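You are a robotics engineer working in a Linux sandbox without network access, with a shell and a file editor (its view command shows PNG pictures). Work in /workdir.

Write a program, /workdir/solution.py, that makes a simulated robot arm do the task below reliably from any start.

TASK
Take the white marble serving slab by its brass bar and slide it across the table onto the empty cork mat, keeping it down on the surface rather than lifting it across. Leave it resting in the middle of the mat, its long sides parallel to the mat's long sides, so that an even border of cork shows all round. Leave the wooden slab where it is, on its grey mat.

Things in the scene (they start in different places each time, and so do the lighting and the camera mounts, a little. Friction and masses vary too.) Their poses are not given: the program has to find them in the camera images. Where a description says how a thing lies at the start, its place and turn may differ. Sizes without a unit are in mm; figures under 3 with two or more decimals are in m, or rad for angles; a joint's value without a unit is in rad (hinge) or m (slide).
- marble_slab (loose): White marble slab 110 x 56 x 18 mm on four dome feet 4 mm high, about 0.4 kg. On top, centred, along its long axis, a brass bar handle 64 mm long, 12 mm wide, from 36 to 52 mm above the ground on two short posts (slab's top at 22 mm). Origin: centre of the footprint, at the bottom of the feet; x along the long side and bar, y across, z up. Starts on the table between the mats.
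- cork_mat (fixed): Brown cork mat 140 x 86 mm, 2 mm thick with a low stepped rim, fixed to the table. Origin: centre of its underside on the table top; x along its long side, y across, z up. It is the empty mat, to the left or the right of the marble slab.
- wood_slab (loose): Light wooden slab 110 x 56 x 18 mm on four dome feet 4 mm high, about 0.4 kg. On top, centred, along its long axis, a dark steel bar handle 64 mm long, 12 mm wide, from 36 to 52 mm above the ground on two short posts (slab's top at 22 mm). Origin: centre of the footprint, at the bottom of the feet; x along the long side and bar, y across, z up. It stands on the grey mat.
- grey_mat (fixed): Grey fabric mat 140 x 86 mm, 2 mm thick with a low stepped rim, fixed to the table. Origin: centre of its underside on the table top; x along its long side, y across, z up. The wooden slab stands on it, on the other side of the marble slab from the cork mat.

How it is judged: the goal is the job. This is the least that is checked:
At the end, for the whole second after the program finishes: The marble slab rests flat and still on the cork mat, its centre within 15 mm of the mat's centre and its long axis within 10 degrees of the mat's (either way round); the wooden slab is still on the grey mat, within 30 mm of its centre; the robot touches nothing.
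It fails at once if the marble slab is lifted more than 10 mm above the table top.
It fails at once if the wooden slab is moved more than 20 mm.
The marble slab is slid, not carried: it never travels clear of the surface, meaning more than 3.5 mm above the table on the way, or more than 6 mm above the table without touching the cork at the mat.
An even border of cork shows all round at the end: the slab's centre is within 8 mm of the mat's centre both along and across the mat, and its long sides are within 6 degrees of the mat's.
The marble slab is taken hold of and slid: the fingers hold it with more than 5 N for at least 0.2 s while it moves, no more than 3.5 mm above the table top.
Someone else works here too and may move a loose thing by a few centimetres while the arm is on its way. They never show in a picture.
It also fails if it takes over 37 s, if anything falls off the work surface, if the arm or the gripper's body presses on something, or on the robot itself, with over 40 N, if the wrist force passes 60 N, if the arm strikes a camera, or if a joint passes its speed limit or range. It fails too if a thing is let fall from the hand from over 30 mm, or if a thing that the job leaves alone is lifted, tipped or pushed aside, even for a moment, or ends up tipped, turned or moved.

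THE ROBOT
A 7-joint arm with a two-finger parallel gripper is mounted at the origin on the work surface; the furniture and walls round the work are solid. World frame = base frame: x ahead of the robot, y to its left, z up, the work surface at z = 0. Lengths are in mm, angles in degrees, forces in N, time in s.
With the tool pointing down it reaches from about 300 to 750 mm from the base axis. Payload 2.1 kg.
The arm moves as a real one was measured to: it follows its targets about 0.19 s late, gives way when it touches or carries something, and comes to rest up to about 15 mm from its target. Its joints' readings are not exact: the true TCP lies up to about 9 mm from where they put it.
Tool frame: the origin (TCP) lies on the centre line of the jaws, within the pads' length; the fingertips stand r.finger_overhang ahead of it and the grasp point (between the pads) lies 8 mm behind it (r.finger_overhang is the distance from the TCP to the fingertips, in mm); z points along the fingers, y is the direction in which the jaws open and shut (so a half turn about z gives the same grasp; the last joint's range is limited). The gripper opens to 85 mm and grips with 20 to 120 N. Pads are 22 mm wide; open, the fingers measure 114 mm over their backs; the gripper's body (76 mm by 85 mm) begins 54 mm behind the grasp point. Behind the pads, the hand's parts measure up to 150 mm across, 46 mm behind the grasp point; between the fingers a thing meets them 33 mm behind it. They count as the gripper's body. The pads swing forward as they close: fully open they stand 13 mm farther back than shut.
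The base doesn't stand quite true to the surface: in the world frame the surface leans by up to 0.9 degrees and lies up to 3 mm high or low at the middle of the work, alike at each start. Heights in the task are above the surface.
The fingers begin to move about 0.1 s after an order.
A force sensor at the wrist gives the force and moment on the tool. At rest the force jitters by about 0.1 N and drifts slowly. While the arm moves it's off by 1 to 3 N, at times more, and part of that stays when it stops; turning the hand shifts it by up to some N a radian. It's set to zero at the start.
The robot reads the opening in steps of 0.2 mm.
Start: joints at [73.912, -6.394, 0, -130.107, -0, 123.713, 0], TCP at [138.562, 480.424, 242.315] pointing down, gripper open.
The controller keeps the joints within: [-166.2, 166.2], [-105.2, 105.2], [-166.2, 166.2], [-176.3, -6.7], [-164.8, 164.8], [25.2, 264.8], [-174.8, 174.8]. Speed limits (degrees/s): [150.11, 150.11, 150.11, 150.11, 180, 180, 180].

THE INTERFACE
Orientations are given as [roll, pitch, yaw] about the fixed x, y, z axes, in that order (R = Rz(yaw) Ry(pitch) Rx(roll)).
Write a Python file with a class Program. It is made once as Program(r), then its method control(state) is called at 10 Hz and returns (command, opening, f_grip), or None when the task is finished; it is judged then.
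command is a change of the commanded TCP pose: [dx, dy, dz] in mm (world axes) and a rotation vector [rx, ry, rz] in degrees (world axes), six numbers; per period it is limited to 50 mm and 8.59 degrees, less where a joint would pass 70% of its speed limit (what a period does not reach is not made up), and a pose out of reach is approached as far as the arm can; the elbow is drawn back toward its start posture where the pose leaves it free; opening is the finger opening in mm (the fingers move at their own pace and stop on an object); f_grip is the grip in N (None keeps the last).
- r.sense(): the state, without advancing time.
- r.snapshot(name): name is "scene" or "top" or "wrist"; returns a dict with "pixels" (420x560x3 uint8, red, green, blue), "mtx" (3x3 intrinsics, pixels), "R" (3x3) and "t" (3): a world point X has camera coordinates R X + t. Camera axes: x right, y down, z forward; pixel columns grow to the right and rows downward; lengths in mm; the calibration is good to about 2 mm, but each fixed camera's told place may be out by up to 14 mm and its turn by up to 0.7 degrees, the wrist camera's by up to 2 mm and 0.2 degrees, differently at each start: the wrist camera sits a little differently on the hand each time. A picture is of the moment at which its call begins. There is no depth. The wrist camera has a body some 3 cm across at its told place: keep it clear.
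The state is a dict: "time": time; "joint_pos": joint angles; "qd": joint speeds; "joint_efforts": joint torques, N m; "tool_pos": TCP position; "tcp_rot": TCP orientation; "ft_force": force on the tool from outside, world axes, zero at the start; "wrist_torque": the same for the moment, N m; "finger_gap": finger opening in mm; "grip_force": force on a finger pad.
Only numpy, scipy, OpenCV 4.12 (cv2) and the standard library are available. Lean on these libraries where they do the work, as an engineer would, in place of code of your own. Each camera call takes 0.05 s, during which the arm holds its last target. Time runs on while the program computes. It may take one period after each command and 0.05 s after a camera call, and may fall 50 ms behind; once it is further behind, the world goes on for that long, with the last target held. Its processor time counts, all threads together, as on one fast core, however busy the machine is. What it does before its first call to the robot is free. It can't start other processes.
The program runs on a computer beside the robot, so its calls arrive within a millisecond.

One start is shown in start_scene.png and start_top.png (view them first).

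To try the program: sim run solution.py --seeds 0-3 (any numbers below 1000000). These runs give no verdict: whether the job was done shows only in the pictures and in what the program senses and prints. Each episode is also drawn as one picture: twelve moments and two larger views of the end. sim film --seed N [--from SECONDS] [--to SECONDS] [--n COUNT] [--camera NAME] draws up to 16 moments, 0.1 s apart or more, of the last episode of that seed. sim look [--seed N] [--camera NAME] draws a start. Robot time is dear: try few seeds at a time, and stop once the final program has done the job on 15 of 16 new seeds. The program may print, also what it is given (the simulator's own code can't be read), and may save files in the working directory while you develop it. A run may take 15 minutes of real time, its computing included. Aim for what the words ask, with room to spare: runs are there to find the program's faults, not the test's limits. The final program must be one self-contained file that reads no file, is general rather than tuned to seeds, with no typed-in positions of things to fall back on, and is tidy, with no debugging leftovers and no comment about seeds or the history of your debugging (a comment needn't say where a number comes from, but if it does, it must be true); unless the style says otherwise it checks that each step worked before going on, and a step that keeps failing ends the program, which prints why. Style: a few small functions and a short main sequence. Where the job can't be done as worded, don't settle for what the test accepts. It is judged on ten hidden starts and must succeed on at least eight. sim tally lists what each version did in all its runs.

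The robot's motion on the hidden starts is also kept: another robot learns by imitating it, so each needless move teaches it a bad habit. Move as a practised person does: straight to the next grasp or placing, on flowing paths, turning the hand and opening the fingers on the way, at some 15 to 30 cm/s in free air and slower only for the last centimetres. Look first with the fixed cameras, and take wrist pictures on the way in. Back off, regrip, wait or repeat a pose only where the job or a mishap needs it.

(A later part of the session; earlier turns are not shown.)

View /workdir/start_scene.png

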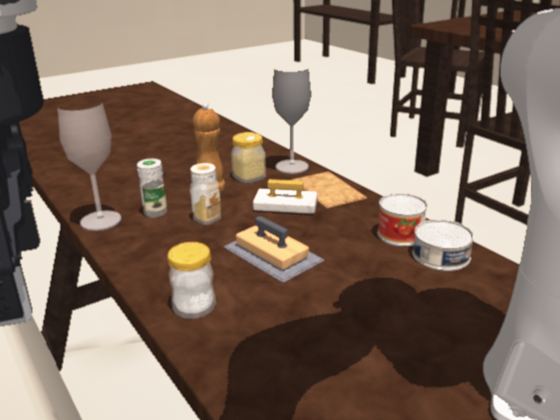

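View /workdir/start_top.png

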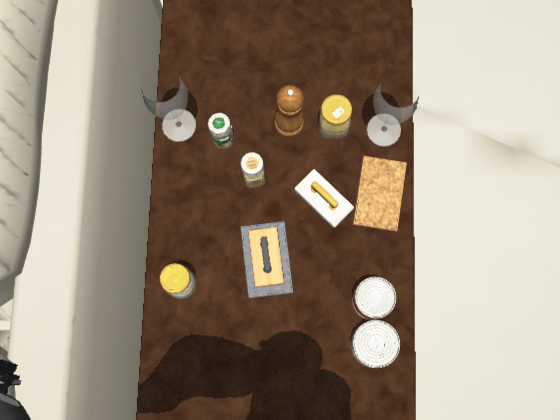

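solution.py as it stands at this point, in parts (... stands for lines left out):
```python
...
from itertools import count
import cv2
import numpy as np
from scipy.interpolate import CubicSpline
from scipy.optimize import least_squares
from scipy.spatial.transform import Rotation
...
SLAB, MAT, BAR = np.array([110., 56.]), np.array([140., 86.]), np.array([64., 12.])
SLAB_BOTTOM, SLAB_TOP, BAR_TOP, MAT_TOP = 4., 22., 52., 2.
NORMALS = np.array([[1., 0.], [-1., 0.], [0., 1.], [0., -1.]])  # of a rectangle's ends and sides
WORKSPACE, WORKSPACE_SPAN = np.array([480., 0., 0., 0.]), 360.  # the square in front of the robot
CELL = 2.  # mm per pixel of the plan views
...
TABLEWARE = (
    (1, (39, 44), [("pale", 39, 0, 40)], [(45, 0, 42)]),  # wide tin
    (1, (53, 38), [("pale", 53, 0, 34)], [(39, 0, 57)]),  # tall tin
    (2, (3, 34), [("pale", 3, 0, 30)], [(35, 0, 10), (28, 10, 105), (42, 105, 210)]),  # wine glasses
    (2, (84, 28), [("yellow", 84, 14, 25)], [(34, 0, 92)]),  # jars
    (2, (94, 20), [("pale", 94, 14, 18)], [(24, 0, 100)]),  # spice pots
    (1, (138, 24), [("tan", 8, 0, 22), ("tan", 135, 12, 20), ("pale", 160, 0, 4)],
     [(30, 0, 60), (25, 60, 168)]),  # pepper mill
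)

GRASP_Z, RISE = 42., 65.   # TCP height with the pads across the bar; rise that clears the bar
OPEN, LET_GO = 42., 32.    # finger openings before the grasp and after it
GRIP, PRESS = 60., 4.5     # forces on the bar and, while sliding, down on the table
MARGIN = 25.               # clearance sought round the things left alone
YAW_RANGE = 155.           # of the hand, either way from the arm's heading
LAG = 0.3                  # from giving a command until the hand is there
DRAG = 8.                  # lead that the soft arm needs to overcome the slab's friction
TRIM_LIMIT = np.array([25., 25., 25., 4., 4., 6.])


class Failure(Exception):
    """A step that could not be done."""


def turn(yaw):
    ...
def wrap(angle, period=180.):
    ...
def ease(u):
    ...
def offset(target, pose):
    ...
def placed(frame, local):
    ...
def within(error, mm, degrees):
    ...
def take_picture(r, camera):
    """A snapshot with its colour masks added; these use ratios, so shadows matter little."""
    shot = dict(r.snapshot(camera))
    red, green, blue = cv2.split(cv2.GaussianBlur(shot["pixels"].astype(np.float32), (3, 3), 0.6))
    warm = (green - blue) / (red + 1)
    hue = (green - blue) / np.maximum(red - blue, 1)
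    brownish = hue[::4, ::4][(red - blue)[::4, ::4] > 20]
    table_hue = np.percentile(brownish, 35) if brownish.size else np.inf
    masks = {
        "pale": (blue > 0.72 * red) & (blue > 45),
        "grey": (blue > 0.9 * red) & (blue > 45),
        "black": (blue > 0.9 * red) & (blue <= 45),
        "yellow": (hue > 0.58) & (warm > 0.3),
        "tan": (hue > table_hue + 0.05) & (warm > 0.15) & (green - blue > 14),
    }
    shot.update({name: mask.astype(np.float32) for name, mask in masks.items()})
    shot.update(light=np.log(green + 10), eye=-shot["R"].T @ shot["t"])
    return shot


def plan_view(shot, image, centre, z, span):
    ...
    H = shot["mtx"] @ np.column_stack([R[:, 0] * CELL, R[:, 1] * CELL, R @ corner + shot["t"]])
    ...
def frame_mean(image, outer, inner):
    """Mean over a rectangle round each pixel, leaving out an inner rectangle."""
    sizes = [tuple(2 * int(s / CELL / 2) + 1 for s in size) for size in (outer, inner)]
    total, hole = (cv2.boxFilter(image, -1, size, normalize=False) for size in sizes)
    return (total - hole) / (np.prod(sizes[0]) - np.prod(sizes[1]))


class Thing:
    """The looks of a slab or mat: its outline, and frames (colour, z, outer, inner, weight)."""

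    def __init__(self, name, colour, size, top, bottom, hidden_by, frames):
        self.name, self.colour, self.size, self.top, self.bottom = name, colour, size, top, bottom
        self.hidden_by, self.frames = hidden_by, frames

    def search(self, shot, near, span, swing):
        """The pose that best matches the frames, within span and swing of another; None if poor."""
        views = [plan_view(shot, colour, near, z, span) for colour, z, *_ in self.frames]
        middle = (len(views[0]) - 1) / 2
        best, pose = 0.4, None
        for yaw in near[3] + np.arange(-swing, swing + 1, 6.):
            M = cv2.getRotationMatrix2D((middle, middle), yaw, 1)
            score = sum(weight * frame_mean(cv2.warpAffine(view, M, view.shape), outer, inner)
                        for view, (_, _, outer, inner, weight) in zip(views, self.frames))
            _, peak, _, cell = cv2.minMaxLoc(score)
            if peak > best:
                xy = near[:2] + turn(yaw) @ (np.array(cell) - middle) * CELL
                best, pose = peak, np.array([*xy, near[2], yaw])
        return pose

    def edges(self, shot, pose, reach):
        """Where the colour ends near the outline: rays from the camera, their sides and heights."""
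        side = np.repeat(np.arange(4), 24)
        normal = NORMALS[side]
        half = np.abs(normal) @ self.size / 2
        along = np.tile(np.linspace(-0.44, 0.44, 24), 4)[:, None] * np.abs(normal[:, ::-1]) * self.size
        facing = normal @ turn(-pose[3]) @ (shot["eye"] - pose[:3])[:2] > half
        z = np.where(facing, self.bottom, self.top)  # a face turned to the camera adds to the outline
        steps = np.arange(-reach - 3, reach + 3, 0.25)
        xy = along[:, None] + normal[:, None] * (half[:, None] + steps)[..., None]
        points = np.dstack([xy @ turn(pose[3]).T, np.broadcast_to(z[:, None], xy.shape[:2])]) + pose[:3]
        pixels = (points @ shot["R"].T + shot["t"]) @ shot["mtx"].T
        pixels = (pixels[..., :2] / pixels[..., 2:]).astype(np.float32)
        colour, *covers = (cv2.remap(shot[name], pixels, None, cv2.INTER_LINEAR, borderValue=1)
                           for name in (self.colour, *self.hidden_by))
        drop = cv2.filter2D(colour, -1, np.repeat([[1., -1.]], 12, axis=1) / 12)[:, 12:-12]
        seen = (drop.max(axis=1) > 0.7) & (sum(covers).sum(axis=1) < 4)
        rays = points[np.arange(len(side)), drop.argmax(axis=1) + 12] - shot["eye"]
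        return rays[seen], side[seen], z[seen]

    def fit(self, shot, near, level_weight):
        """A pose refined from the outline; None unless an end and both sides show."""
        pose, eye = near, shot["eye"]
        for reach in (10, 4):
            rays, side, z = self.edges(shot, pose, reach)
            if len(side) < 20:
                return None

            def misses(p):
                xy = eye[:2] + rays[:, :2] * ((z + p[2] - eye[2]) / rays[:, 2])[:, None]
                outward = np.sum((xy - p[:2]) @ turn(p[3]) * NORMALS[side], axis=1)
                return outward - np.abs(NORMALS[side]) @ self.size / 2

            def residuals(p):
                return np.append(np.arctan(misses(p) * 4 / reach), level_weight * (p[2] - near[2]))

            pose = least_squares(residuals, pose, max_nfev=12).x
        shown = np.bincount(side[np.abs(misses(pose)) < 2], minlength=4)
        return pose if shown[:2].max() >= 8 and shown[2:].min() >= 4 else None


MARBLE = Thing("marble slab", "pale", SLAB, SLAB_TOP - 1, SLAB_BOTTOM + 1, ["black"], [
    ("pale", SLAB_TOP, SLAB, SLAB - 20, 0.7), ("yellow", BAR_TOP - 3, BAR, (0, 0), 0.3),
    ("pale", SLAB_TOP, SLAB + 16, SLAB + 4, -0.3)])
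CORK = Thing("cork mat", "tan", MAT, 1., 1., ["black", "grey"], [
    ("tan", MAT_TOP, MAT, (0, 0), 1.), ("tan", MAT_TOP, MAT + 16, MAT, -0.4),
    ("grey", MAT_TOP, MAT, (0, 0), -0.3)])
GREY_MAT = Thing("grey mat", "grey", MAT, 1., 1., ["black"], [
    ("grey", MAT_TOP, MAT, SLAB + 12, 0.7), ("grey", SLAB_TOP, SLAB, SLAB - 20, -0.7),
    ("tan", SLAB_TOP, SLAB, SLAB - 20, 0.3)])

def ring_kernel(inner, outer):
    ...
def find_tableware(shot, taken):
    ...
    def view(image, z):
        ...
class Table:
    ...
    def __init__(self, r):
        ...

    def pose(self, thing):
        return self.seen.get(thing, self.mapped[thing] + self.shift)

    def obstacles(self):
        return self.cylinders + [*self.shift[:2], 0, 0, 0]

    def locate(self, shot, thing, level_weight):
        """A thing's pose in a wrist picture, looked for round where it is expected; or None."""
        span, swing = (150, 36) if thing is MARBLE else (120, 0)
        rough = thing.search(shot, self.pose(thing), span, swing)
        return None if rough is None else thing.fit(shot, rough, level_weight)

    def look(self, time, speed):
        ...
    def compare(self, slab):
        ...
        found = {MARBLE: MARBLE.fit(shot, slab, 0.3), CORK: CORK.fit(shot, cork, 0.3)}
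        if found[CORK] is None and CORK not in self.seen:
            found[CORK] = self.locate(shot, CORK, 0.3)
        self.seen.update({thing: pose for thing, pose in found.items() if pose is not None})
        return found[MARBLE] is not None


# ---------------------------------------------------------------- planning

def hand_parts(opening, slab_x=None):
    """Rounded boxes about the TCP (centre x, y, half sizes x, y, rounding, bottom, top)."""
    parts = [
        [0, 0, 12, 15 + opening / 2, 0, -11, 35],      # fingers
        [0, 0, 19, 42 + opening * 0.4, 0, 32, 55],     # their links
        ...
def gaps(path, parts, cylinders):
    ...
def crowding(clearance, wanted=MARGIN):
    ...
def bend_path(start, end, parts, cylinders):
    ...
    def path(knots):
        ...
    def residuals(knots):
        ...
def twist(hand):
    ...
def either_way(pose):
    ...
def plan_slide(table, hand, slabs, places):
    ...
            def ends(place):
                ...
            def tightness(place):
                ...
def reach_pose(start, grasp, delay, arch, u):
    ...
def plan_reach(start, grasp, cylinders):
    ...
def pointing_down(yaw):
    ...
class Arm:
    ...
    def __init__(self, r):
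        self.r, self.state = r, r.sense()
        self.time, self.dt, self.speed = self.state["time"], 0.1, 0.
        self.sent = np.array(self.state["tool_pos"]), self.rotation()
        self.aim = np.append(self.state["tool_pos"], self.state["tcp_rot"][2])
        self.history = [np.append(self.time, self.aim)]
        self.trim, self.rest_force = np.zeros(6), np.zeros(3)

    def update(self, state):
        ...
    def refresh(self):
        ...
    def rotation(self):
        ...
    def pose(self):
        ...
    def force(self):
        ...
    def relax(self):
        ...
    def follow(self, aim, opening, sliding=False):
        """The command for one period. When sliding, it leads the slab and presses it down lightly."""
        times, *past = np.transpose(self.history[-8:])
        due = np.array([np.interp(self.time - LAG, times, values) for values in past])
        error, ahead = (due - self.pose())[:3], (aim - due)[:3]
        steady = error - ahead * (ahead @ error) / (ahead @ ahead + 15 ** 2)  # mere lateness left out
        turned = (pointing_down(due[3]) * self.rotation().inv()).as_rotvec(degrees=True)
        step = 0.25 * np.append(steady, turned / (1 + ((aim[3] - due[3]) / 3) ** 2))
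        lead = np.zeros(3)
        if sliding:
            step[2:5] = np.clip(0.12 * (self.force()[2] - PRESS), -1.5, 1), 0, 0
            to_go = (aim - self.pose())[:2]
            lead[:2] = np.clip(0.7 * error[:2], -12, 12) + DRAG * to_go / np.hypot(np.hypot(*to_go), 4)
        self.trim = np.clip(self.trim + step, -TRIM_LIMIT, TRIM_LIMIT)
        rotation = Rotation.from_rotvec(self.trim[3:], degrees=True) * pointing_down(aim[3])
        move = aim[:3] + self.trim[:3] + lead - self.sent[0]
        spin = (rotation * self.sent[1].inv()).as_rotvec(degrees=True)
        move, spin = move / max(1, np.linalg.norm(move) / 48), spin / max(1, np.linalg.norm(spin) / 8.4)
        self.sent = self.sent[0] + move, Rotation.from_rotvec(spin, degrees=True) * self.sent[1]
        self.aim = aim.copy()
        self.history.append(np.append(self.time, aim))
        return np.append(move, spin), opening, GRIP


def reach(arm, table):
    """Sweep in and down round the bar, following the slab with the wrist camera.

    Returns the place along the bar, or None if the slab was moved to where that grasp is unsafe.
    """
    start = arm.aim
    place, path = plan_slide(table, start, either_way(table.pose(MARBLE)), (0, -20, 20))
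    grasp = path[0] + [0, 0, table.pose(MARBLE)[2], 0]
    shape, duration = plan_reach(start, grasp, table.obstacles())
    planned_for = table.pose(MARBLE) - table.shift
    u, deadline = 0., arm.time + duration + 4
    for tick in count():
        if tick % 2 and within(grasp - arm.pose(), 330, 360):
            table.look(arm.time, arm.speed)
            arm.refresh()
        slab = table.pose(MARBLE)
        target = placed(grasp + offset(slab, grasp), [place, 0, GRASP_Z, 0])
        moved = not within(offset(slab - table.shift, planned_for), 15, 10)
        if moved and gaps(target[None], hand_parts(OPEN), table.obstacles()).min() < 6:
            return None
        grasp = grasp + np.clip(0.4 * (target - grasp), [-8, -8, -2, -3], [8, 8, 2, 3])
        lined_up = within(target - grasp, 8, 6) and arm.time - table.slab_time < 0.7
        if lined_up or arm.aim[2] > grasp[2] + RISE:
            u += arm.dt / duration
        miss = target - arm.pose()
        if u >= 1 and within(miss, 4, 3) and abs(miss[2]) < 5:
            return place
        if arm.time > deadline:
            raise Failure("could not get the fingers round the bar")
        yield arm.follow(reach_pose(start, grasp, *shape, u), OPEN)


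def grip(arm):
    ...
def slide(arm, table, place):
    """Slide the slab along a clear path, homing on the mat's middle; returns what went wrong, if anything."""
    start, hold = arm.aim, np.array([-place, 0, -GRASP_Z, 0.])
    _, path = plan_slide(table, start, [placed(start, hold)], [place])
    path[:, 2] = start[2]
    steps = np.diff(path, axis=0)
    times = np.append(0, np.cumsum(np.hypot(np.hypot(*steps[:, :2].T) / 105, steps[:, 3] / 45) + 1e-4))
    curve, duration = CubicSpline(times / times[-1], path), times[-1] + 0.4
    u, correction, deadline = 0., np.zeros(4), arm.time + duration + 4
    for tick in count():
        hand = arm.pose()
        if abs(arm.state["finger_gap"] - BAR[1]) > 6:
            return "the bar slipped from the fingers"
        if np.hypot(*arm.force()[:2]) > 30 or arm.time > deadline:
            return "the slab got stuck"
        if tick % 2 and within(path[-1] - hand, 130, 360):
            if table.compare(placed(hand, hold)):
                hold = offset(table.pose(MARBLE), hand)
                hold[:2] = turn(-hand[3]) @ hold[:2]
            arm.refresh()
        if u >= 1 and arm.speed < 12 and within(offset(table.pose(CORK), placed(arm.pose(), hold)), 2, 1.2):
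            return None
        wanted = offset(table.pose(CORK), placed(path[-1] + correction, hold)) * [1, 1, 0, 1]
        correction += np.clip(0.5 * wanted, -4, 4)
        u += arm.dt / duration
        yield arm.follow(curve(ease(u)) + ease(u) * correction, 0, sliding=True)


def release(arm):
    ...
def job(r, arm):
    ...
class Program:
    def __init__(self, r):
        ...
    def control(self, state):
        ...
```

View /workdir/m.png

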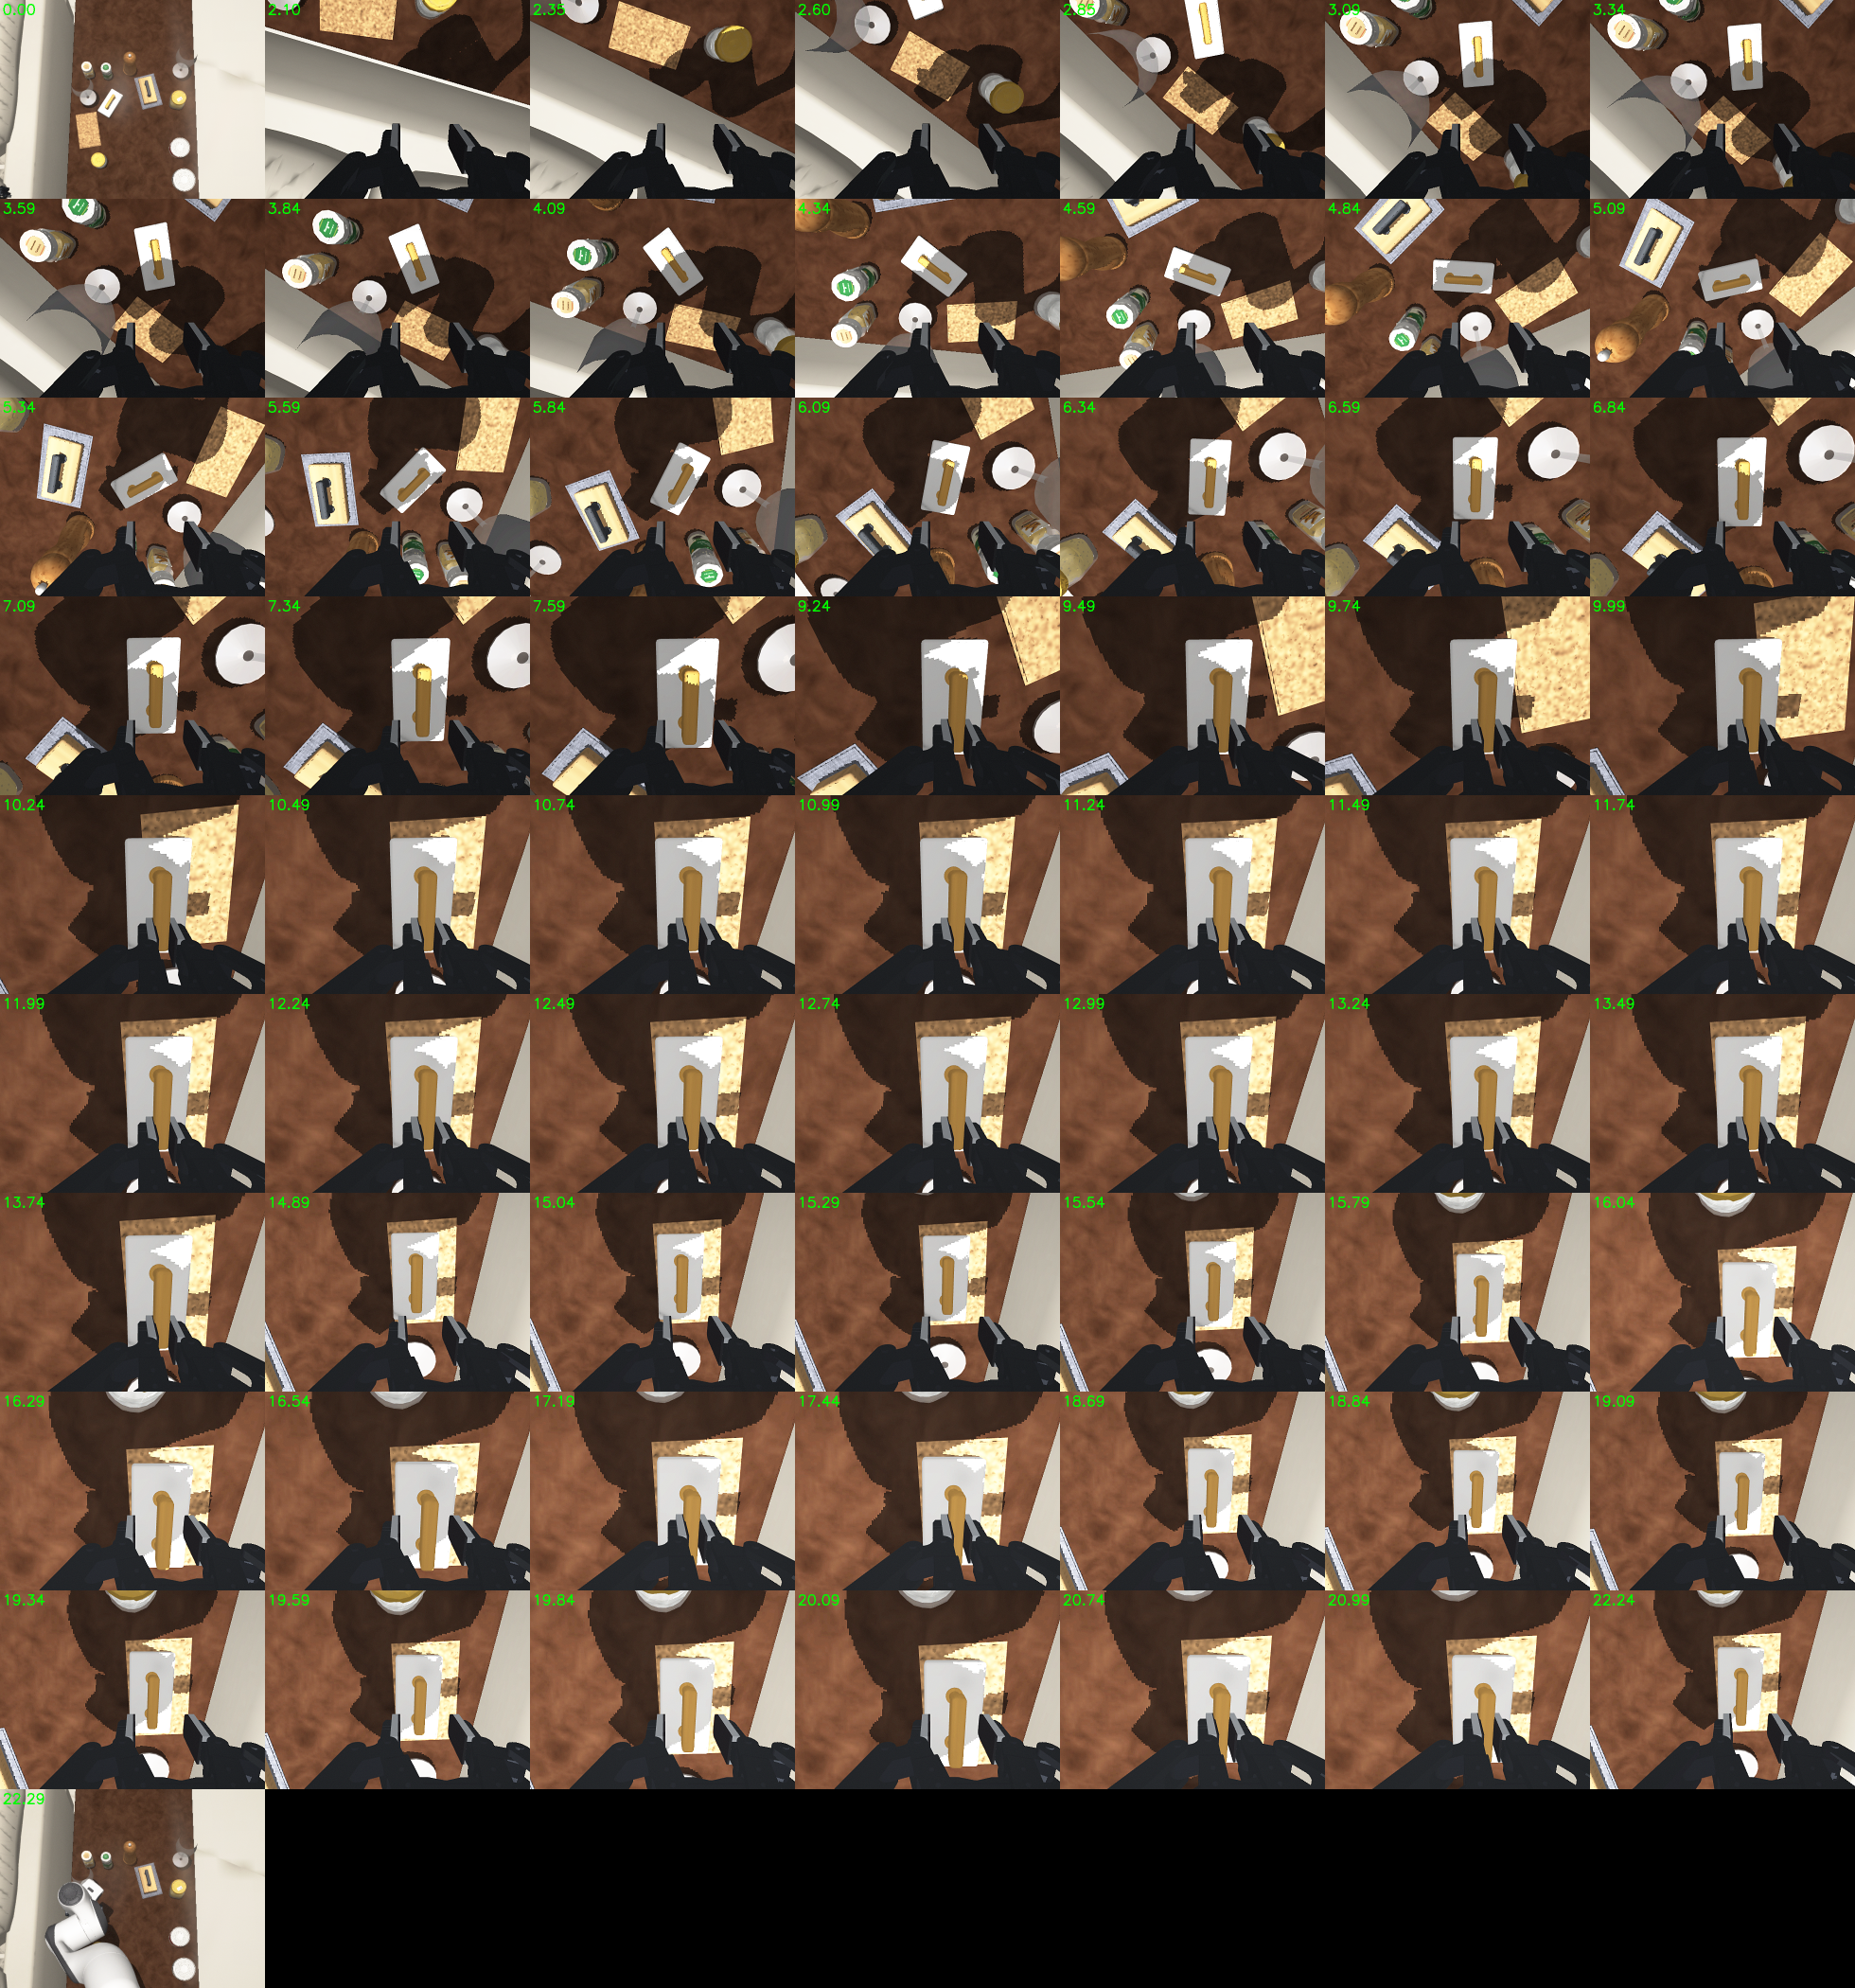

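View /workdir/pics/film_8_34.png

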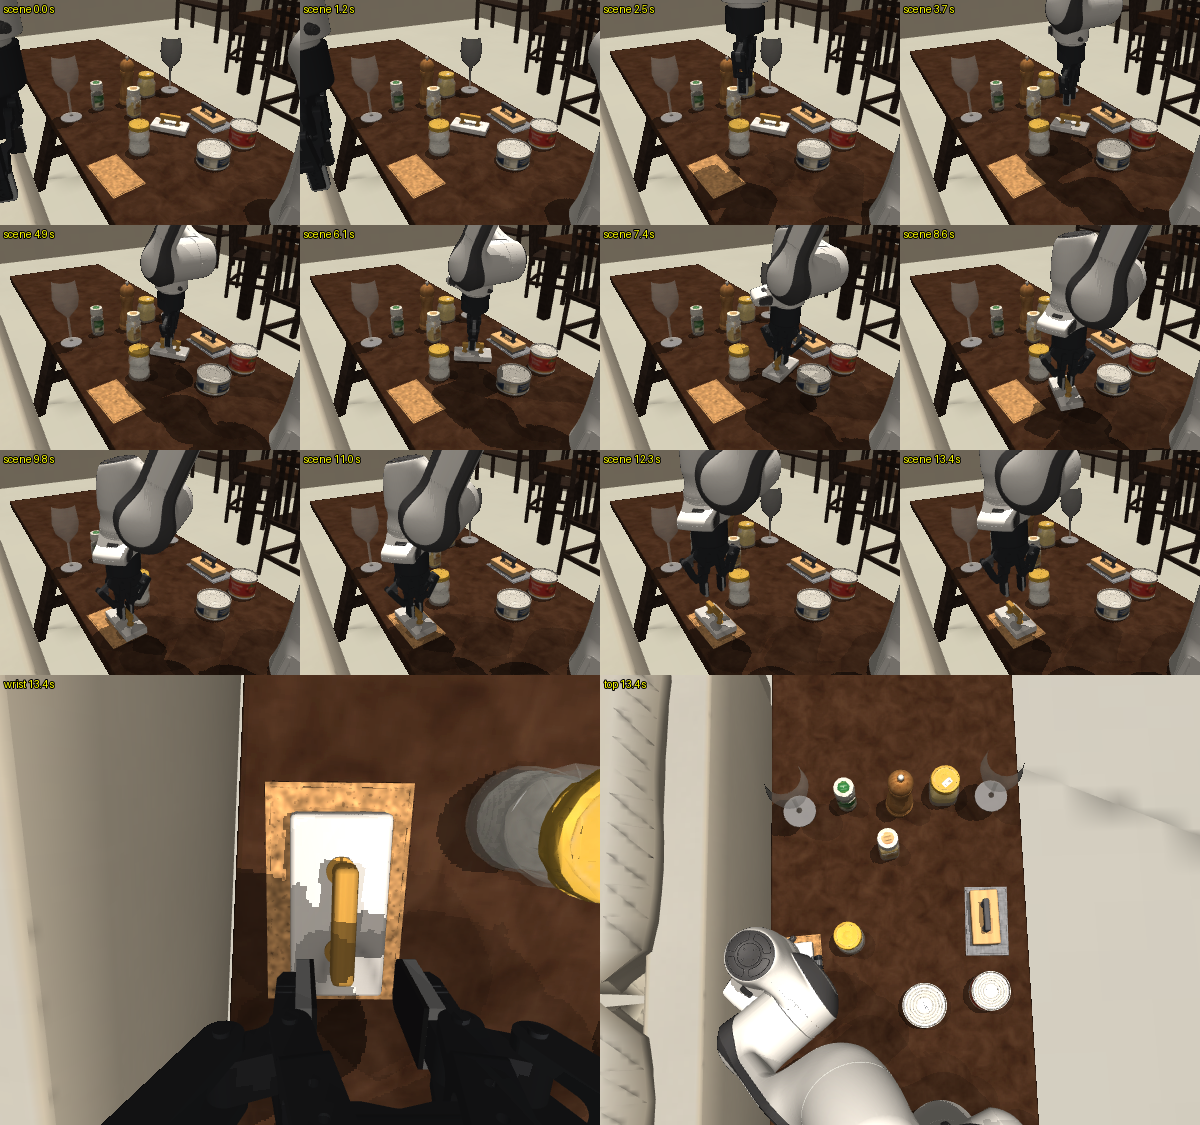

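```bash
cd /workdir; cat > mk.py <<'E'
import pickle,glob
from solution import *
rows=[]
for n,ts in(('521_167',(9.74,10.99,14.89,16.29)),('426_24',(3.6,10.3)),('493_113',(3.6,9.8)),('477_62',(3.6,8.5))):
    L=pickle.load(open(f'd/{n}.pkl','rb'))
    for t in ts:
        _,st,s=min([x for x in L['shots'] if x[0]=='wrist'],key=lambda x:abs(x[1]['time']-t))
        class R:
            def snapshot(_,n):return s
        c=take_picture(R(),0);f=cv2.GaussianBlur(s['pixels'].astype(np.float32),(3,3),.6)
        m=np.uint8(np.dstack([c['pale']*120+c['grey']*135,c['tan']*200,c['black']*150]))
        q=f[...,2]/(f[...,0]+1);q=cv2.applyColorMap(np.uint8(np.clip((q-.6)*500,0,255)),cv2.COLORMAP_JET)
        rows.append(np.hstack([x[:340,140:440] for x in(s['pixels'][...,::-1],m,q)]))
cv2.imwrite('m.png',np.hstack([np.vstack(rows[:5]),np.vstack(rows[5:])]))
for s in range(42):
    I=cv2.imread(f'looks/top_{s}.png').astype(float);p=I[100:400,480:550].reshape(-1,3).mean(0);print(round(p[0]/p[2],2),end=' ')
E
python3 mk.py
```

View /workdir/m.png

```text
0.93 0.9 0.91 0.94 0.95 0.96 0.9 0.92 0.97 0.94 0.92 0.93 0.94 0.94 0.92 0.94 0.95 0.9 0.92 0.93 0.88 0.95 0.95 0.87 0.91 0.92 0.94 0.93 0.93 0.91 0.94 0.96 0.91 0.92 0.95 0.94 0.95 0.92 0.94 0.96 0.94 0.93
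```

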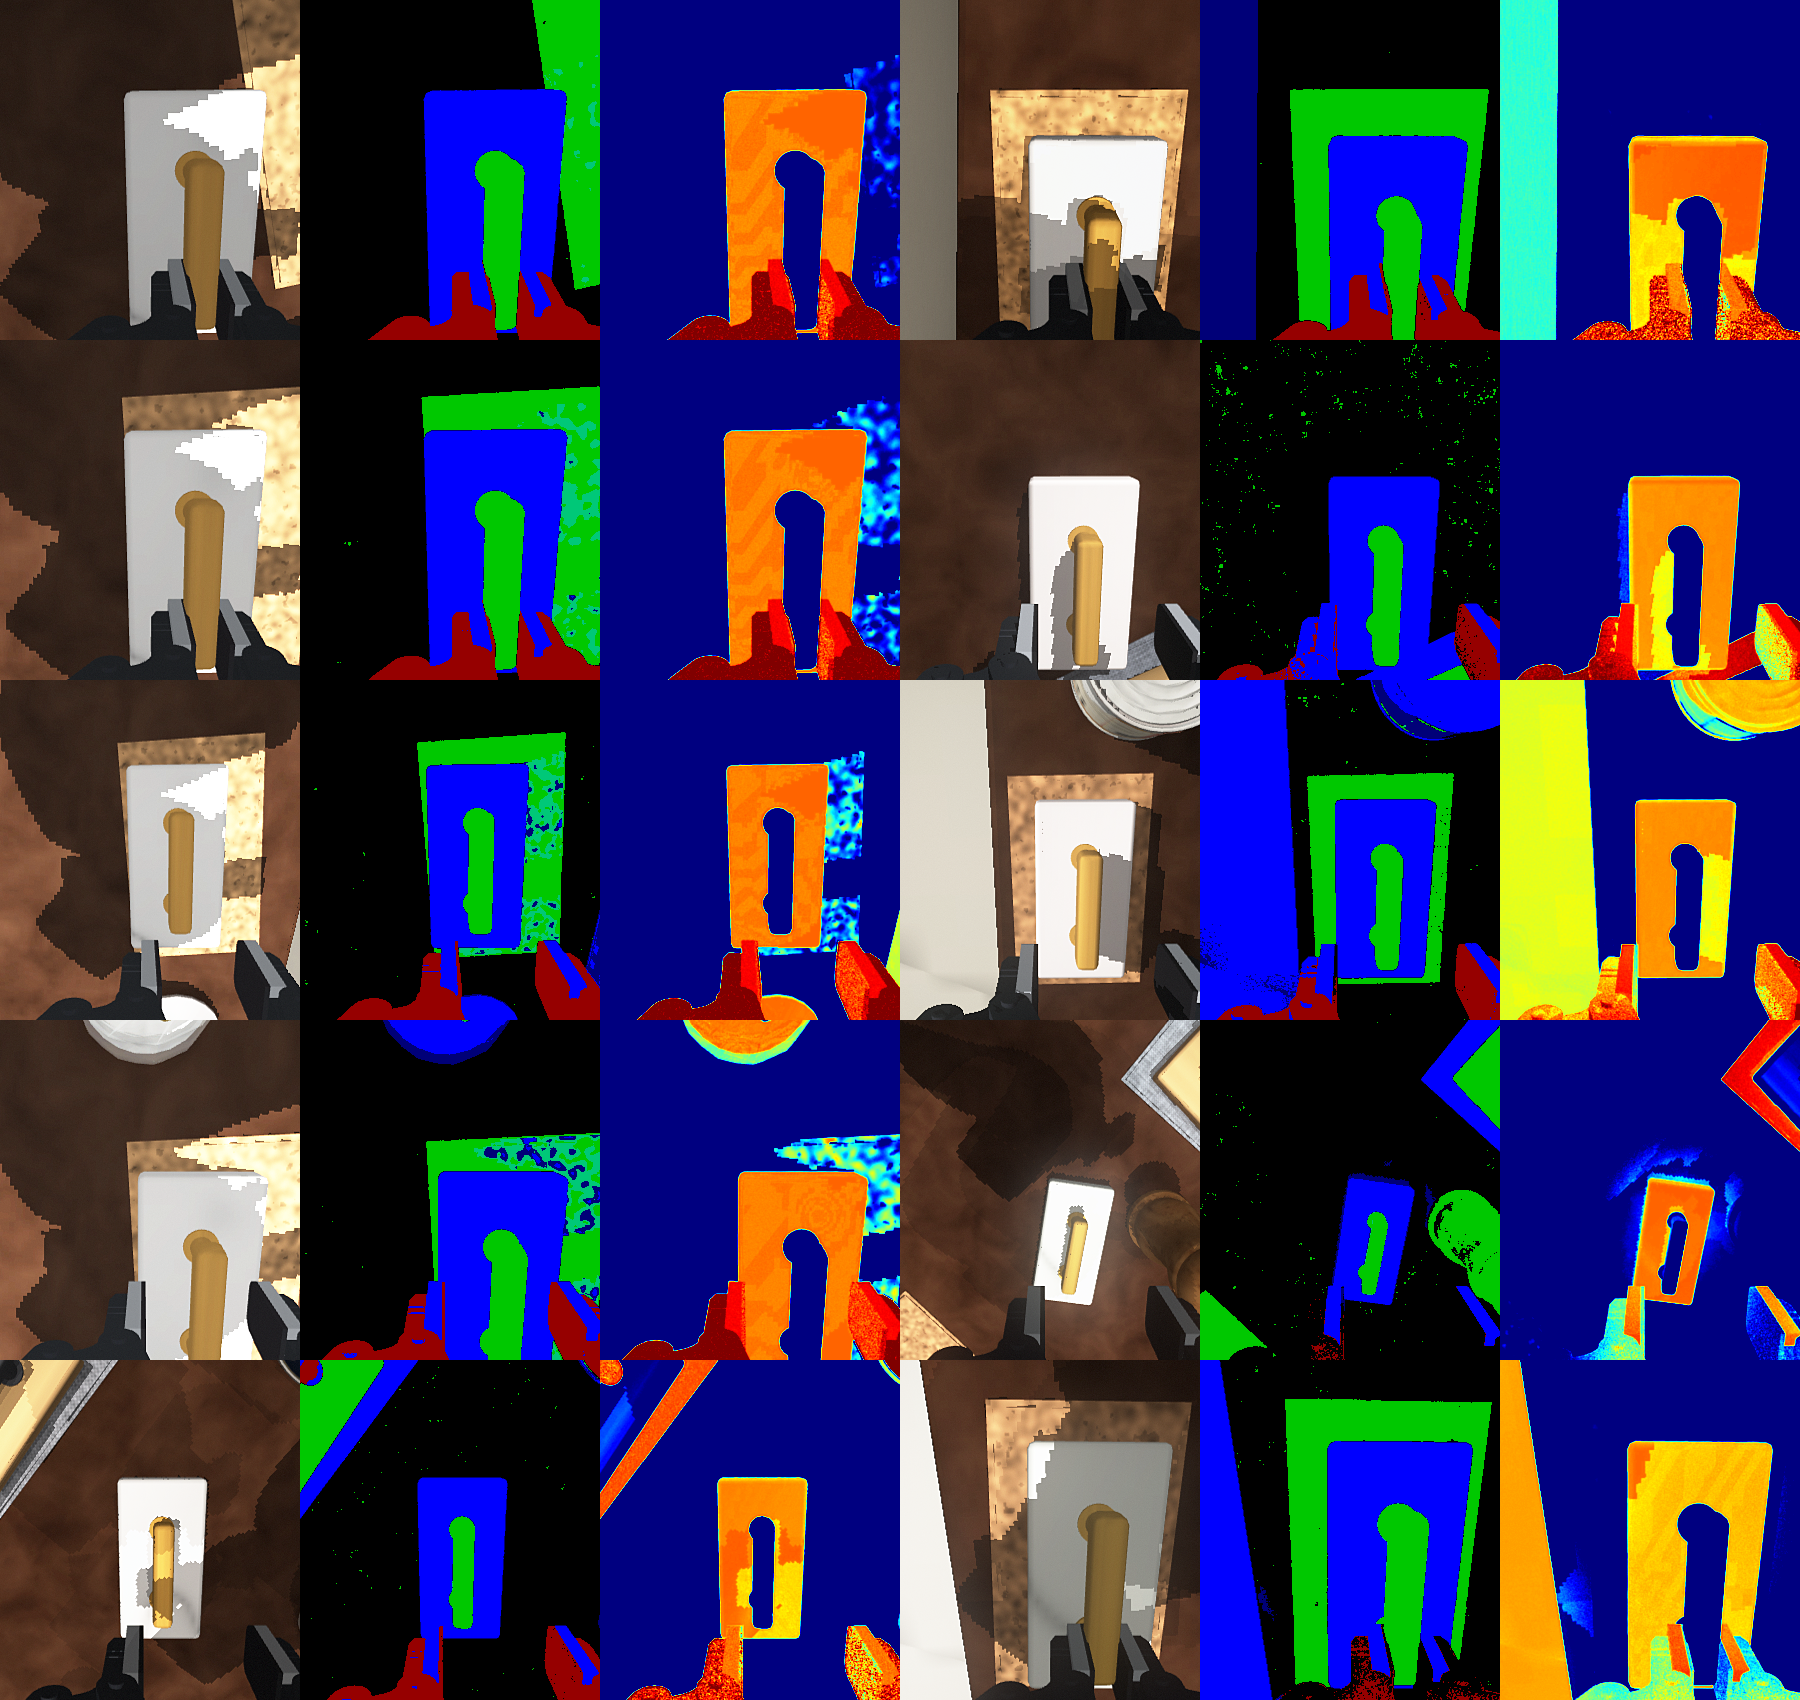

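```bash
cd /workdir; python3 - <<'E'
s=open('solution.py').read()
def sub(a,b,new):
    global s
    i=s.index(a);j=s.index(b,i) if b else len(s);s=s[:i]+new+s[j:]
def rep(a,b):
    global s
    assert s.count(a)==1,a;s=s.replace(a,b)
rep('"pale": (blue > 0.72 * red) & (blue > 45),','"pale": (blue > 0.74 * red) & (blue > 45) & (green - blue < 24),')
rep('"black": (blue > 0.9 * red)','"black": (blue > 0.78 * red)')
rep('(warm > 0.15)','(warm > 0.14)')
rep('["black", "grey"]','["black", "pale"]')
sub('        colour, *covers =','        return rays[seen]','''        colour, *covers = (cv2.remap(shot[name], pixels, None, cv2.INTER_LINEAR, borderValue=1)
                           for name in (self.colour, *self.hidden_by))
        inside, beyond = np.repeat([[1., 0.]], 12, axis=1) / 12, np.repeat([[0., 1.]], 12, axis=1) / 12
        drop = (cv2.filter2D(colour, -1, inside - beyond) - cv2.filter2D(sum(covers), -1, beyond))[:, 12:-12]
        seen = drop.max(axis=1) > 0.7
        rays = points[np.arange(len(side)), drop.argmax(axis=1) + 12] - shot["eye"]
''')
rep('''level_weight):
        """A pose refined from the outline; None unless an end and both sides show."""''','''level_weight, sides=2):
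        """A pose refined from the outline; None unless an end and that many long sides show."""''')
rep('shown[:2].max() >= 8 and shown[2:].min() >= 4 else','shown[:2].max() >= 8 and np.sum(shown[2:] >= 5) >= sides else')
rep('if len(side) < 20:','if len(side) < 16:')
sub('    def locate(','# ---------------------------------------------------------------- planning','''    def drift(self, thing, pose):
        """How far a sighting lies from where the map puts the thing."""
        return offset(pose, self.mapped[thing] + self.shift)

    def look(self, time, speed):
        """On the way in: follow the slab, and tie the map to the things that have not been moved."""
        shot = take_picture(self.r, "wrist")
        blur = 3 + speed / 25
        for thing, span, swing, unmoved in ((CORK, 120, 0, 45), (GREY_MAT, 120, 0, 45), (MARBLE, 150, 36, 7)):
            rough = thing.search(shot, self.pose(thing), span, swing)
            pose = None if rough is None else thing.fit(shot, rough, 0.01 * blur ** 2)
            if pose is None:
                continue
            if thing is MARBLE:
                self.seen[MARBLE], self.slab_time = pose, time
            if within(self.drift(thing, pose), unmoved, 4):
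                self.shift_weight += blur ** -2
                self.shift[:2] += self.drift(thing, pose)[:2] * blur ** -2 / self.shift_weight

    def compare(self, slab):
        """Measure the slab, expected at a given pose, and the cork; returns whether the slab shows."""
        shot = take_picture(self.r, "wrist")
        near = np.array([*self.pose(CORK)[:2], slab[2], self.pose(CORK)[3]])
        cork = CORK.fit(shot, near, 0.3, sides=1)
        if cork is None and (rough := CORK.search(shot, near, 110, 0)) is not None:
            cork = CORK.fit(shot, rough, 0.3, sides=1)
        if cork is not None and within(self.drift(CORK, cork), 35, 4):
            self.seen[CORK] = cork
        slab = MARBLE.fit(shot, slab, 0.3)
        if slab is not None:
            self.seen[MARBLE] = slab
        return slab is not None


''')
rep('GRIP, PRESS = 60., 4.5 ','GRIP, PRESS = 60., 3.5 ')
sub('DRAG = 8.','TRIM_LIMIT','')
rep('self.trim, self.rest_force = np.zeros(6), np.zeros(3)','self.trim, self.rest_force, self.drag = np.zeros(6), np.zeros(3), 8.')
sub('        step = 0.25 *','        self.trim = np.clip','''        turned[2] /= 1 + ((aim[3] - due[3]) / 3) ** 2
        step, lead = (0.33 if sliding else 0.25) * np.append(steady, turned), np.zeros(3)
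        if sliding:
            step[2] = np.clip(0.12 * (self.force()[2] - PRESS), -1.5, 0.6)
            self.drag += 0.3 * (min(4 + 1.1 * np.hypot(*self.force()[:2]), 14) - self.drag)  # mm, against friction
            to_go = (aim - self.pose())[:2]
            lead[:2] = np.clip(0.7 * error[:2], -12, 12) + self.drag * to_go / np.hypot(np.hypot(*to_go), 3)
''')
sub('def reach(arm','def grip(','''def choose_grasp(table, hand):
    """The place along the bar to take, and the hand's pose there."""
    place, path = plan_slide(table, hand, either_way(table.pose(MARBLE)), (0, -20, 20))
    return place, path[0] + [0, 0, table.pose(MARBLE)[2], 0]


def reach(arm, table):
    """Sweep in and down round the bar, following the slab with the wrist camera.

    Returns the place along the bar, or None if the slab was moved so that the hand must turn round.
    """
    start, planned_drift = arm.aim, table.drift(MARBLE, table.pose(MARBLE))
    place, grasp = choose_grasp(table, start)
    shape, duration = plan_reach(start, grasp, table.obstacles())
    u, deadline = 0., arm.time + duration + 4
    for tick in count():
        if tick % 2 and within(grasp - arm.pose(), 330, 360):
            table.look(arm.time, arm.speed)
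            arm.refresh()
        slab = table.pose(MARBLE)
        target = placed(grasp + offset(slab, grasp), [place, 0, GRASP_Z, 0])
        moved = not within(table.drift(MARBLE, slab) - planned_drift, 12, 8)
        if moved and gaps(target[None], hand_parts(OPEN), table.obstacles()).min() < 15:
            planned_drift = table.drift(MARBLE, slab)
            place, target = choose_grasp(table, target)
            if abs(target[3] - grasp[3]) > 90:
                return None
        grasp = grasp + np.clip(0.4 * (target - grasp), [-8, -8, -2, -3], [8, 8, 2, 3])
        lined_up = within(target - grasp, 8, 6) and arm.time - table.slab_time < 0.7
        if lined_up or arm.aim[2] > grasp[2] + RISE:
            u += arm.dt / duration
        miss = target - arm.pose()
        if u >= 1 and within(miss, 4, 3) and abs(miss[2]) < 5:
            return place
        if arm.time > deadline:
            raise Failure("could not get the fingers round the bar")
        yield arm.follow(reach_pose(start, grasp, *shape, u), OPEN)


''')
rep('''        if u >= 1 and arm.speed < 12 and within(offset(table.pose(CORK), placed(arm.pose(), hold)), 2, 1.2):
''','''        slack = min(2 + 1.5 * (u - 1) * duration, 3.5)  # friction makes the last millimetre slow
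        miss = offset(table.pose(CORK), placed(arm.pose(), hold))
        if u >= 1 and arm.speed < 12 and within(miss, slack, 0.6 * slack):
''')
open('solution.py','w').write(s)
E
cat > replay.py <<'E'
import pickle,sys,time
from solution import *
np.set_printoptions(precision=1,suppress=True,linewidth=250,floatmode='fixed')
for n in sys.argv[1:]:
    L=pickle.load(open(f'd/{n}.pkl','rb'));cur=[L['shots'][0][2]]
    class R:
        def snapshot(_,n):return cur[0]
    T=Table(R());print(n);last=-9
    for c,st,s in L['shots'][1:-1]:
        if st['time']>17:break
        cur[0]=s;e=min(L['log'],key=lambda e:abs(e[0]['time']-st['time']));i=L['log'].index(e) if 0 else [id(x) for x in L['log']].index(id(e))
        sp=np.hypot(*(e[0]['tool_pos']-L['log'][i-1][0]['tool_pos'])[:2])/(e[0]['time']-L['log'][i-1][0]['time']);t=time.process_time();old=T.seen.get(CORK)
        if e[1]=='reach' and L['log'][i-1][1]!='release':T.look(st['time'],sp);ok=T.slab_time==st['time']
        else:ok=T.compare(e[5])
        print('  %.2f'%st['time'],e[1][:3],int(ok),int(T.seen.get(CORK) is not old),T.pose(MARBLE),T.pose(CORK),T.shift[:2],'%.3f'%(time.process_time()-t))
E
python3 replay.py 521_167 477_62; python3 t3.py 0 | awk '{print $2}' | sort | uniq -c
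```

```text
521_167
  2.10 rea 0 0 [522.6 169.7   0.0 -30.7] [412.2 259.1   0.0   6.9] [0.0 0.0] 0.027
  2.35 rea 0 0 [542.8 159.6   0.0 -30.7] [432.4 249.0   0.0   6.9] [ 20.2 -10.1] 0.028
  2.60 rea 0 0 [542.6 159.1   0.0 -30.7] [432.2 248.5   0.0   6.9] [ 20.0 -10.6] 0.028
  2.85 rea 1 0 [540.9 140.9   0.3 -30.9] [431.3 247.5   0.0   6.9] [ 19.2 -11.6] 0.036
  3.09 rea 1 0 [540.8 139.6   1.9 -31.0] [430.8 246.3   0.0   6.9] [ 18.6 -12.9] 0.033
  3.34 rea 1 0 [541.0 139.4   3.5 -31.0] [431.2 244.1   0.0   6.9] [ 19.0 -15.1] 0.031
  3.59 rea 1 0 [541.0 139.5   3.5 -31.0] [431.4 243.5   0.0   6.9] [ 19.3 -15.7] 0.029
  3.84 rea 1 0 [541.0 139.5   3.9 -31.0] [431.5 243.1   0.0   6.9] [ 19.4 -16.0] 0.028
  4.09 rea 1 0 [540.9 139.6   3.6 -31.1] [431.5 243.0   0.0   6.9] [ 19.4 -16.1] 0.030
  4.34 rea 1 0 [540.7 139.6   3.9 -31.1] [431.5 242.8   0.0   6.9] [ 19.3 -16.3] 0.031
  4.59 rea 1 0 [540.6 139.7   3.3 -31.0] [431.5 242.8   0.0   6.9] [ 19.3 -16.4] 0.037
  4.84 rea 1 0 [540.7 139.8   2.9 -31.0] [431.3 243.1   0.0   6.9] [ 19.1 -16.0] 0.038
  5.09 rea 1 0 [540.9 139.8   2.6 -30.8] [431.2 243.3   0.0   6.9] [ 19.0 -15.8] 0.037
  5.34 rea 1 0 [540.8 139.7   3.0 -31.0] [431.1 243.5   0.0   6.9] [ 19.0 -15.7] 0.039
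  5.59 rea 1 0 [541.0 139.8   2.2 -30.8] [431.1 243.6   0.0   6.9] [ 18.9 -15.5] 0.037
  5.84 rea 1 0 [540.7 139.9   2.3 -30.9] [431.0 243.8   0.0   6.9] [ 18.8 -15.3] 0.036
  6.09 rea 1 0 [540.3 139.8   2.6 -30.9] [430.9 244.0   0.0   6.9] [ 18.8 -15.1] 0.031
  6.34 rea 1 0 [540.1 140.1   2.1 -30.8] [430.9 244.3   0.0   6.9] [ 18.7 -14.8] 0.030
  6.59 rea 1 0 [539.8 140.3   1.5 -30.8] [430.9 244.3   0.0   6.9] [ 18.7 -14.8] 0.031
  6.84 rea 1 0 [539.5 140.6   1.6 -30.7] [430.9 244.3   0.0   6.9] [ 18.7 -14.8] 0.030
  7.09 rea 1 0 [539.1 141.0   1.7 -30.7] [430.9 244.3   0.0   6.9] [ 18.7 -14.8] 0.025
  7.34 rea 1 0 [538.9 141.2   1.6 -30.8] [430.9 244.3   0.0   6.9] [ 18.7 -14.8] 0.024
  7.59 rea 1 0 [538.6 141.4   1.5 -30.8] [430.9 244.3   0.0   6.9] [ 18.7 -14.8] 0.024
  9.24 sli 1 1 [489.9 139.8   4.7 -16.2] [426.0 245.5   4.8   9.6] [ 18.7 -14.8] 0.019
  9.49 sli 1 1 [468.0 152.9   4.2  -9.2] [426.5 246.7   4.4   9.7] [ 18.7 -14.8] 0.019
  9.74 sli 1 1 [456.0 173.0   3.0  -3.2] [427.2 247.7   3.9   9.8] [ 18.7 -14.8] 0.019
  9.99 sli 1 1 [449.3 190.8   3.7   1.8] [427.1 248.6   4.4   9.9] [ 18.7 -14.8] 0.019
  10.24 sli 1 1 [438.7 215.4   4.7   5.2] [427.4 249.0   4.9   9.8] [ 18.7 -14.8] 0.019
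  10.49 sli 1 1 [430.6 231.5   5.0   7.4] [427.7 249.0   5.8   9.7] [ 18.7 -14.8] 0.020
  10.74 sli 1 1 [430.3 232.1   5.1   7.3] [427.8 248.9   5.9   9.7] [ 18.7 -14.8] 0.019
  10.99 sli 1 1 [430.2 232.4   5.2   7.3] [427.8 249.1   5.8   9.7] [ 18.7 -14.8] 0.019
  11.24 sli 1 1 [429.2 235.1   5.2   7.5] [427.9 249.1   5.9   9.8] [ 18.7 -14.8] 0.020
  11.49 sli 1 1 [428.9 236.1   5.0   7.5] [428.0 249.1   5.9   9.7] [ 18.7 -14.8] 0.018
  11.74 sli 1 1 [429.0 236.0   4.9   7.5] [428.0 249.0   5.9   9.7] [ 18.7 -14.8] 0.017
  11.99 sli 1 1 [429.1 235.9   4.7   7.3] [428.0 249.0   5.9   9.7] [ 18.7 -14.8] 0.017
  12.24 sli 1 1 [429.2 235.9   4.5   7.3] [428.1 249.1   5.9   9.7] [ 18.7 -14.8] 0.018
  12.49 sli 1 1 [429.2 235.9   4.5   7.2] [428.0 249.1   5.5   9.7] [ 18.7 -14.8] 0.018
  12.74 sli 1 1 [429.3 235.9   4.4   7.1] [428.1 249.1   5.6   9.7] [ 18.7 -14.8] 0.018
  12.99 sli 1 1 [429.3 236.0   4.4   7.1] [428.1 249.1   5.5   9.7] [ 18.7 -14.8] 0.017
  13.24 sli 1 1 [429.4 236.0   4.3   7.1] [428.2 249.0   5.9   9.7] [ 18.7 -14.8] 0.017
  13.49 sli 1 1 [429.4 236.0   4.3   7.1] [428.2 249.0   6.0   9.7] [ 18.7 -14.8] 0.017
  13.74 rel 1 1 [429.4 236.3   4.1   7.0] [428.2 249.1   5.6   9.7] [ 18.7 -14.8] 0.017
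  14.89 rea 1 1 [430.7 235.4   4.8   6.7] [429.3 248.2   6.1   9.6] [ 18.7 -14.8] 0.018
  15.04 rea 1 0 [430.7 235.3   4.8   6.6] [429.3 248.2   6.1   9.6] [ 18.7 -14.8] 0.024
  15.29 rea 1 0 [430.7 235.4   4.5   6.7] [429.3 248.2   6.1   9.6] [ 18.7 -14.8] 0.024
  15.54 rea 1 0 [430.8 235.5   4.5   6.7] [429.3 248.2   6.1   9.6] [ 18.7 -14.8] 0.024
  15.79 rea 1 0 [430.6 235.8   5.1   6.7] [429.3 248.2   6.1   9.6] [ 18.7 -14.8] 0.023
  16.04 rea 1 0 [430.3 236.3   4.9   6.8] [429.3 248.2   6.1   9.6] [ 18.7 -14.8] 0.024
  16.29 rea 1 0 [429.8 236.4   5.0   6.8] [429.3 248.2   6.1   9.6] [ 18.7 -14.8] 0.024
  16.54 rea 1 0 [429.9 236.5   4.6   6.8] [429.3 248.2   6.1   9.6] [ 18.7 -14.8] 0.025
477_62
  2.07 rea 1 0 [498.0  70.0   0.6 -53.2] [ 489.7 -137.8    0.0   -6.0] [0.0 0.0] 0.029
  2.22 rea 1 0 [495.7  69.7   1.0 -52.1] [ 489.7 -137.8    0.0   -6.0] [0.0 0.0] 0.039
  2.47 rea 0 0 [495.7  69.7   1.0 -52.1] [ 506.7 -131.5    0.0   -6.0] [17.1  6.3] 0.047
  2.62 rea 0 0 [495.7  69.7   1.0 -52.1] [ 506.7 -130.8    0.0   -6.0] [17.0  6.9] 0.051
  2.87 rea 0 0 [495.7  69.7   1.0 -52.1] [ 506.2 -130.7    0.0   -6.0] [16.5  7.1] 0.048
  3.12 rea 1 0 [514.0  62.9   1.6 -53.2] [ 506.2 -130.9    0.0   -6.0] [16.6  6.9] 0.048
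  3.37 rea 1 0 [510.1  65.1   2.3 -53.1] [ 506.2 -131.1    0.0   -6.0] [16.6  6.6] 0.042
  3.62 rea 1 0 [508.6  63.3   3.8 -53.2] [ 506.1 -131.4    0.0   -6.0] [16.5  6.3] 0.044
  3.87 rea 1 0 [509.6  60.5   2.3 -53.1] [ 506.1 -131.4    0.0   -6.0] [16.5  6.3] 0.035
  4.12 rea 1 0 [508.9  60.9   1.9 -52.9] [ 505.1 -131.5    0.0   -6.0] [15.4  6.3] 0.035
  4.37 rea 1 0 [508.3  61.4   1.6 -52.9] [ 505.1 -131.5    0.0   -6.0] [15.4  6.3] 0.026
  6.02 sli 1 1 [505.3   4.5   0.6 -38.0] [ 501.1 -132.8    4.2   -4.0] [15.4  6.3] 0.018
  6.27 sli 1 1 [502.8 -21.3   0.5 -31.1] [ 500.8 -133.3    3.7   -4.1] [15.4  6.3] 0.017
  6.52 sli 1 1 [498.8 -55.0   0.6 -23.4] [ 500.4 -133.9    2.9   -4.0] [15.4  6.3] 0.017
  6.77 sli 1 1 [498.0 -84.3   1.9 -16.4] [ 499.9 -134.6    1.3   -4.1] [15.4  6.3] 0.018
  7.02 sli 1 1 [ 500.4 -109.2    2.0  -11.4] [ 499.8 -134.4    1.4   -4.1] [15.4  6.3] 0.019
  7.27 sli 1 1 [ 501.0 -123.3    2.1   -7.3] [ 499.5 -134.2    1.2   -4.1] [15.4  6.3] 0.018
  7.52 sli 1 1 [ 500.7 -131.2    2.2   -5.0] [ 499.5 -134.1    1.3   -4.0] [15.4  6.3] 0.018
  7.77 sli 1 1 [ 500.7 -132.0    2.0   -4.1] [ 499.5 -134.1    1.1   -4.1] [15.4  6.3] 0.017
  8.02 sli 1 1 [ 500.6 -131.8    1.9   -3.8] [ 499.5 -134.1    1.3   -4.0] [15.4  6.3] 0.018
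  8.27 sli 1 1 [ 500.6 -132.0    1.9   -3.9] [ 499.4 -134.1    1.0   -4.0] [15.4  6.3] 0.018
  8.52 sli 1 1 [ 500.6 -132.1    1.8   -4.0] [ 499.4 -134.1    1.2   -4.0] [15.4  6.3] 0.018
  8.77 sli 1 1 [ 500.5 -132.1    1.7   -4.1] [ 499.4 -134.1    1.3   -4.1] [15.4  6.3] 0.018
  9.02 sli 1 1 [ 500.5 -132.1    1.6   -4.2] [ 499.4 -134.1    1.1   -4.1] [15.4  6.3] 0.019
  10.27 - 1 1 [ 501.0 -133.3    0.1   -4.4] [ 499.8 -134.9    1.5   -4.2] [15.4  6.3] 0.016
     42 24
```

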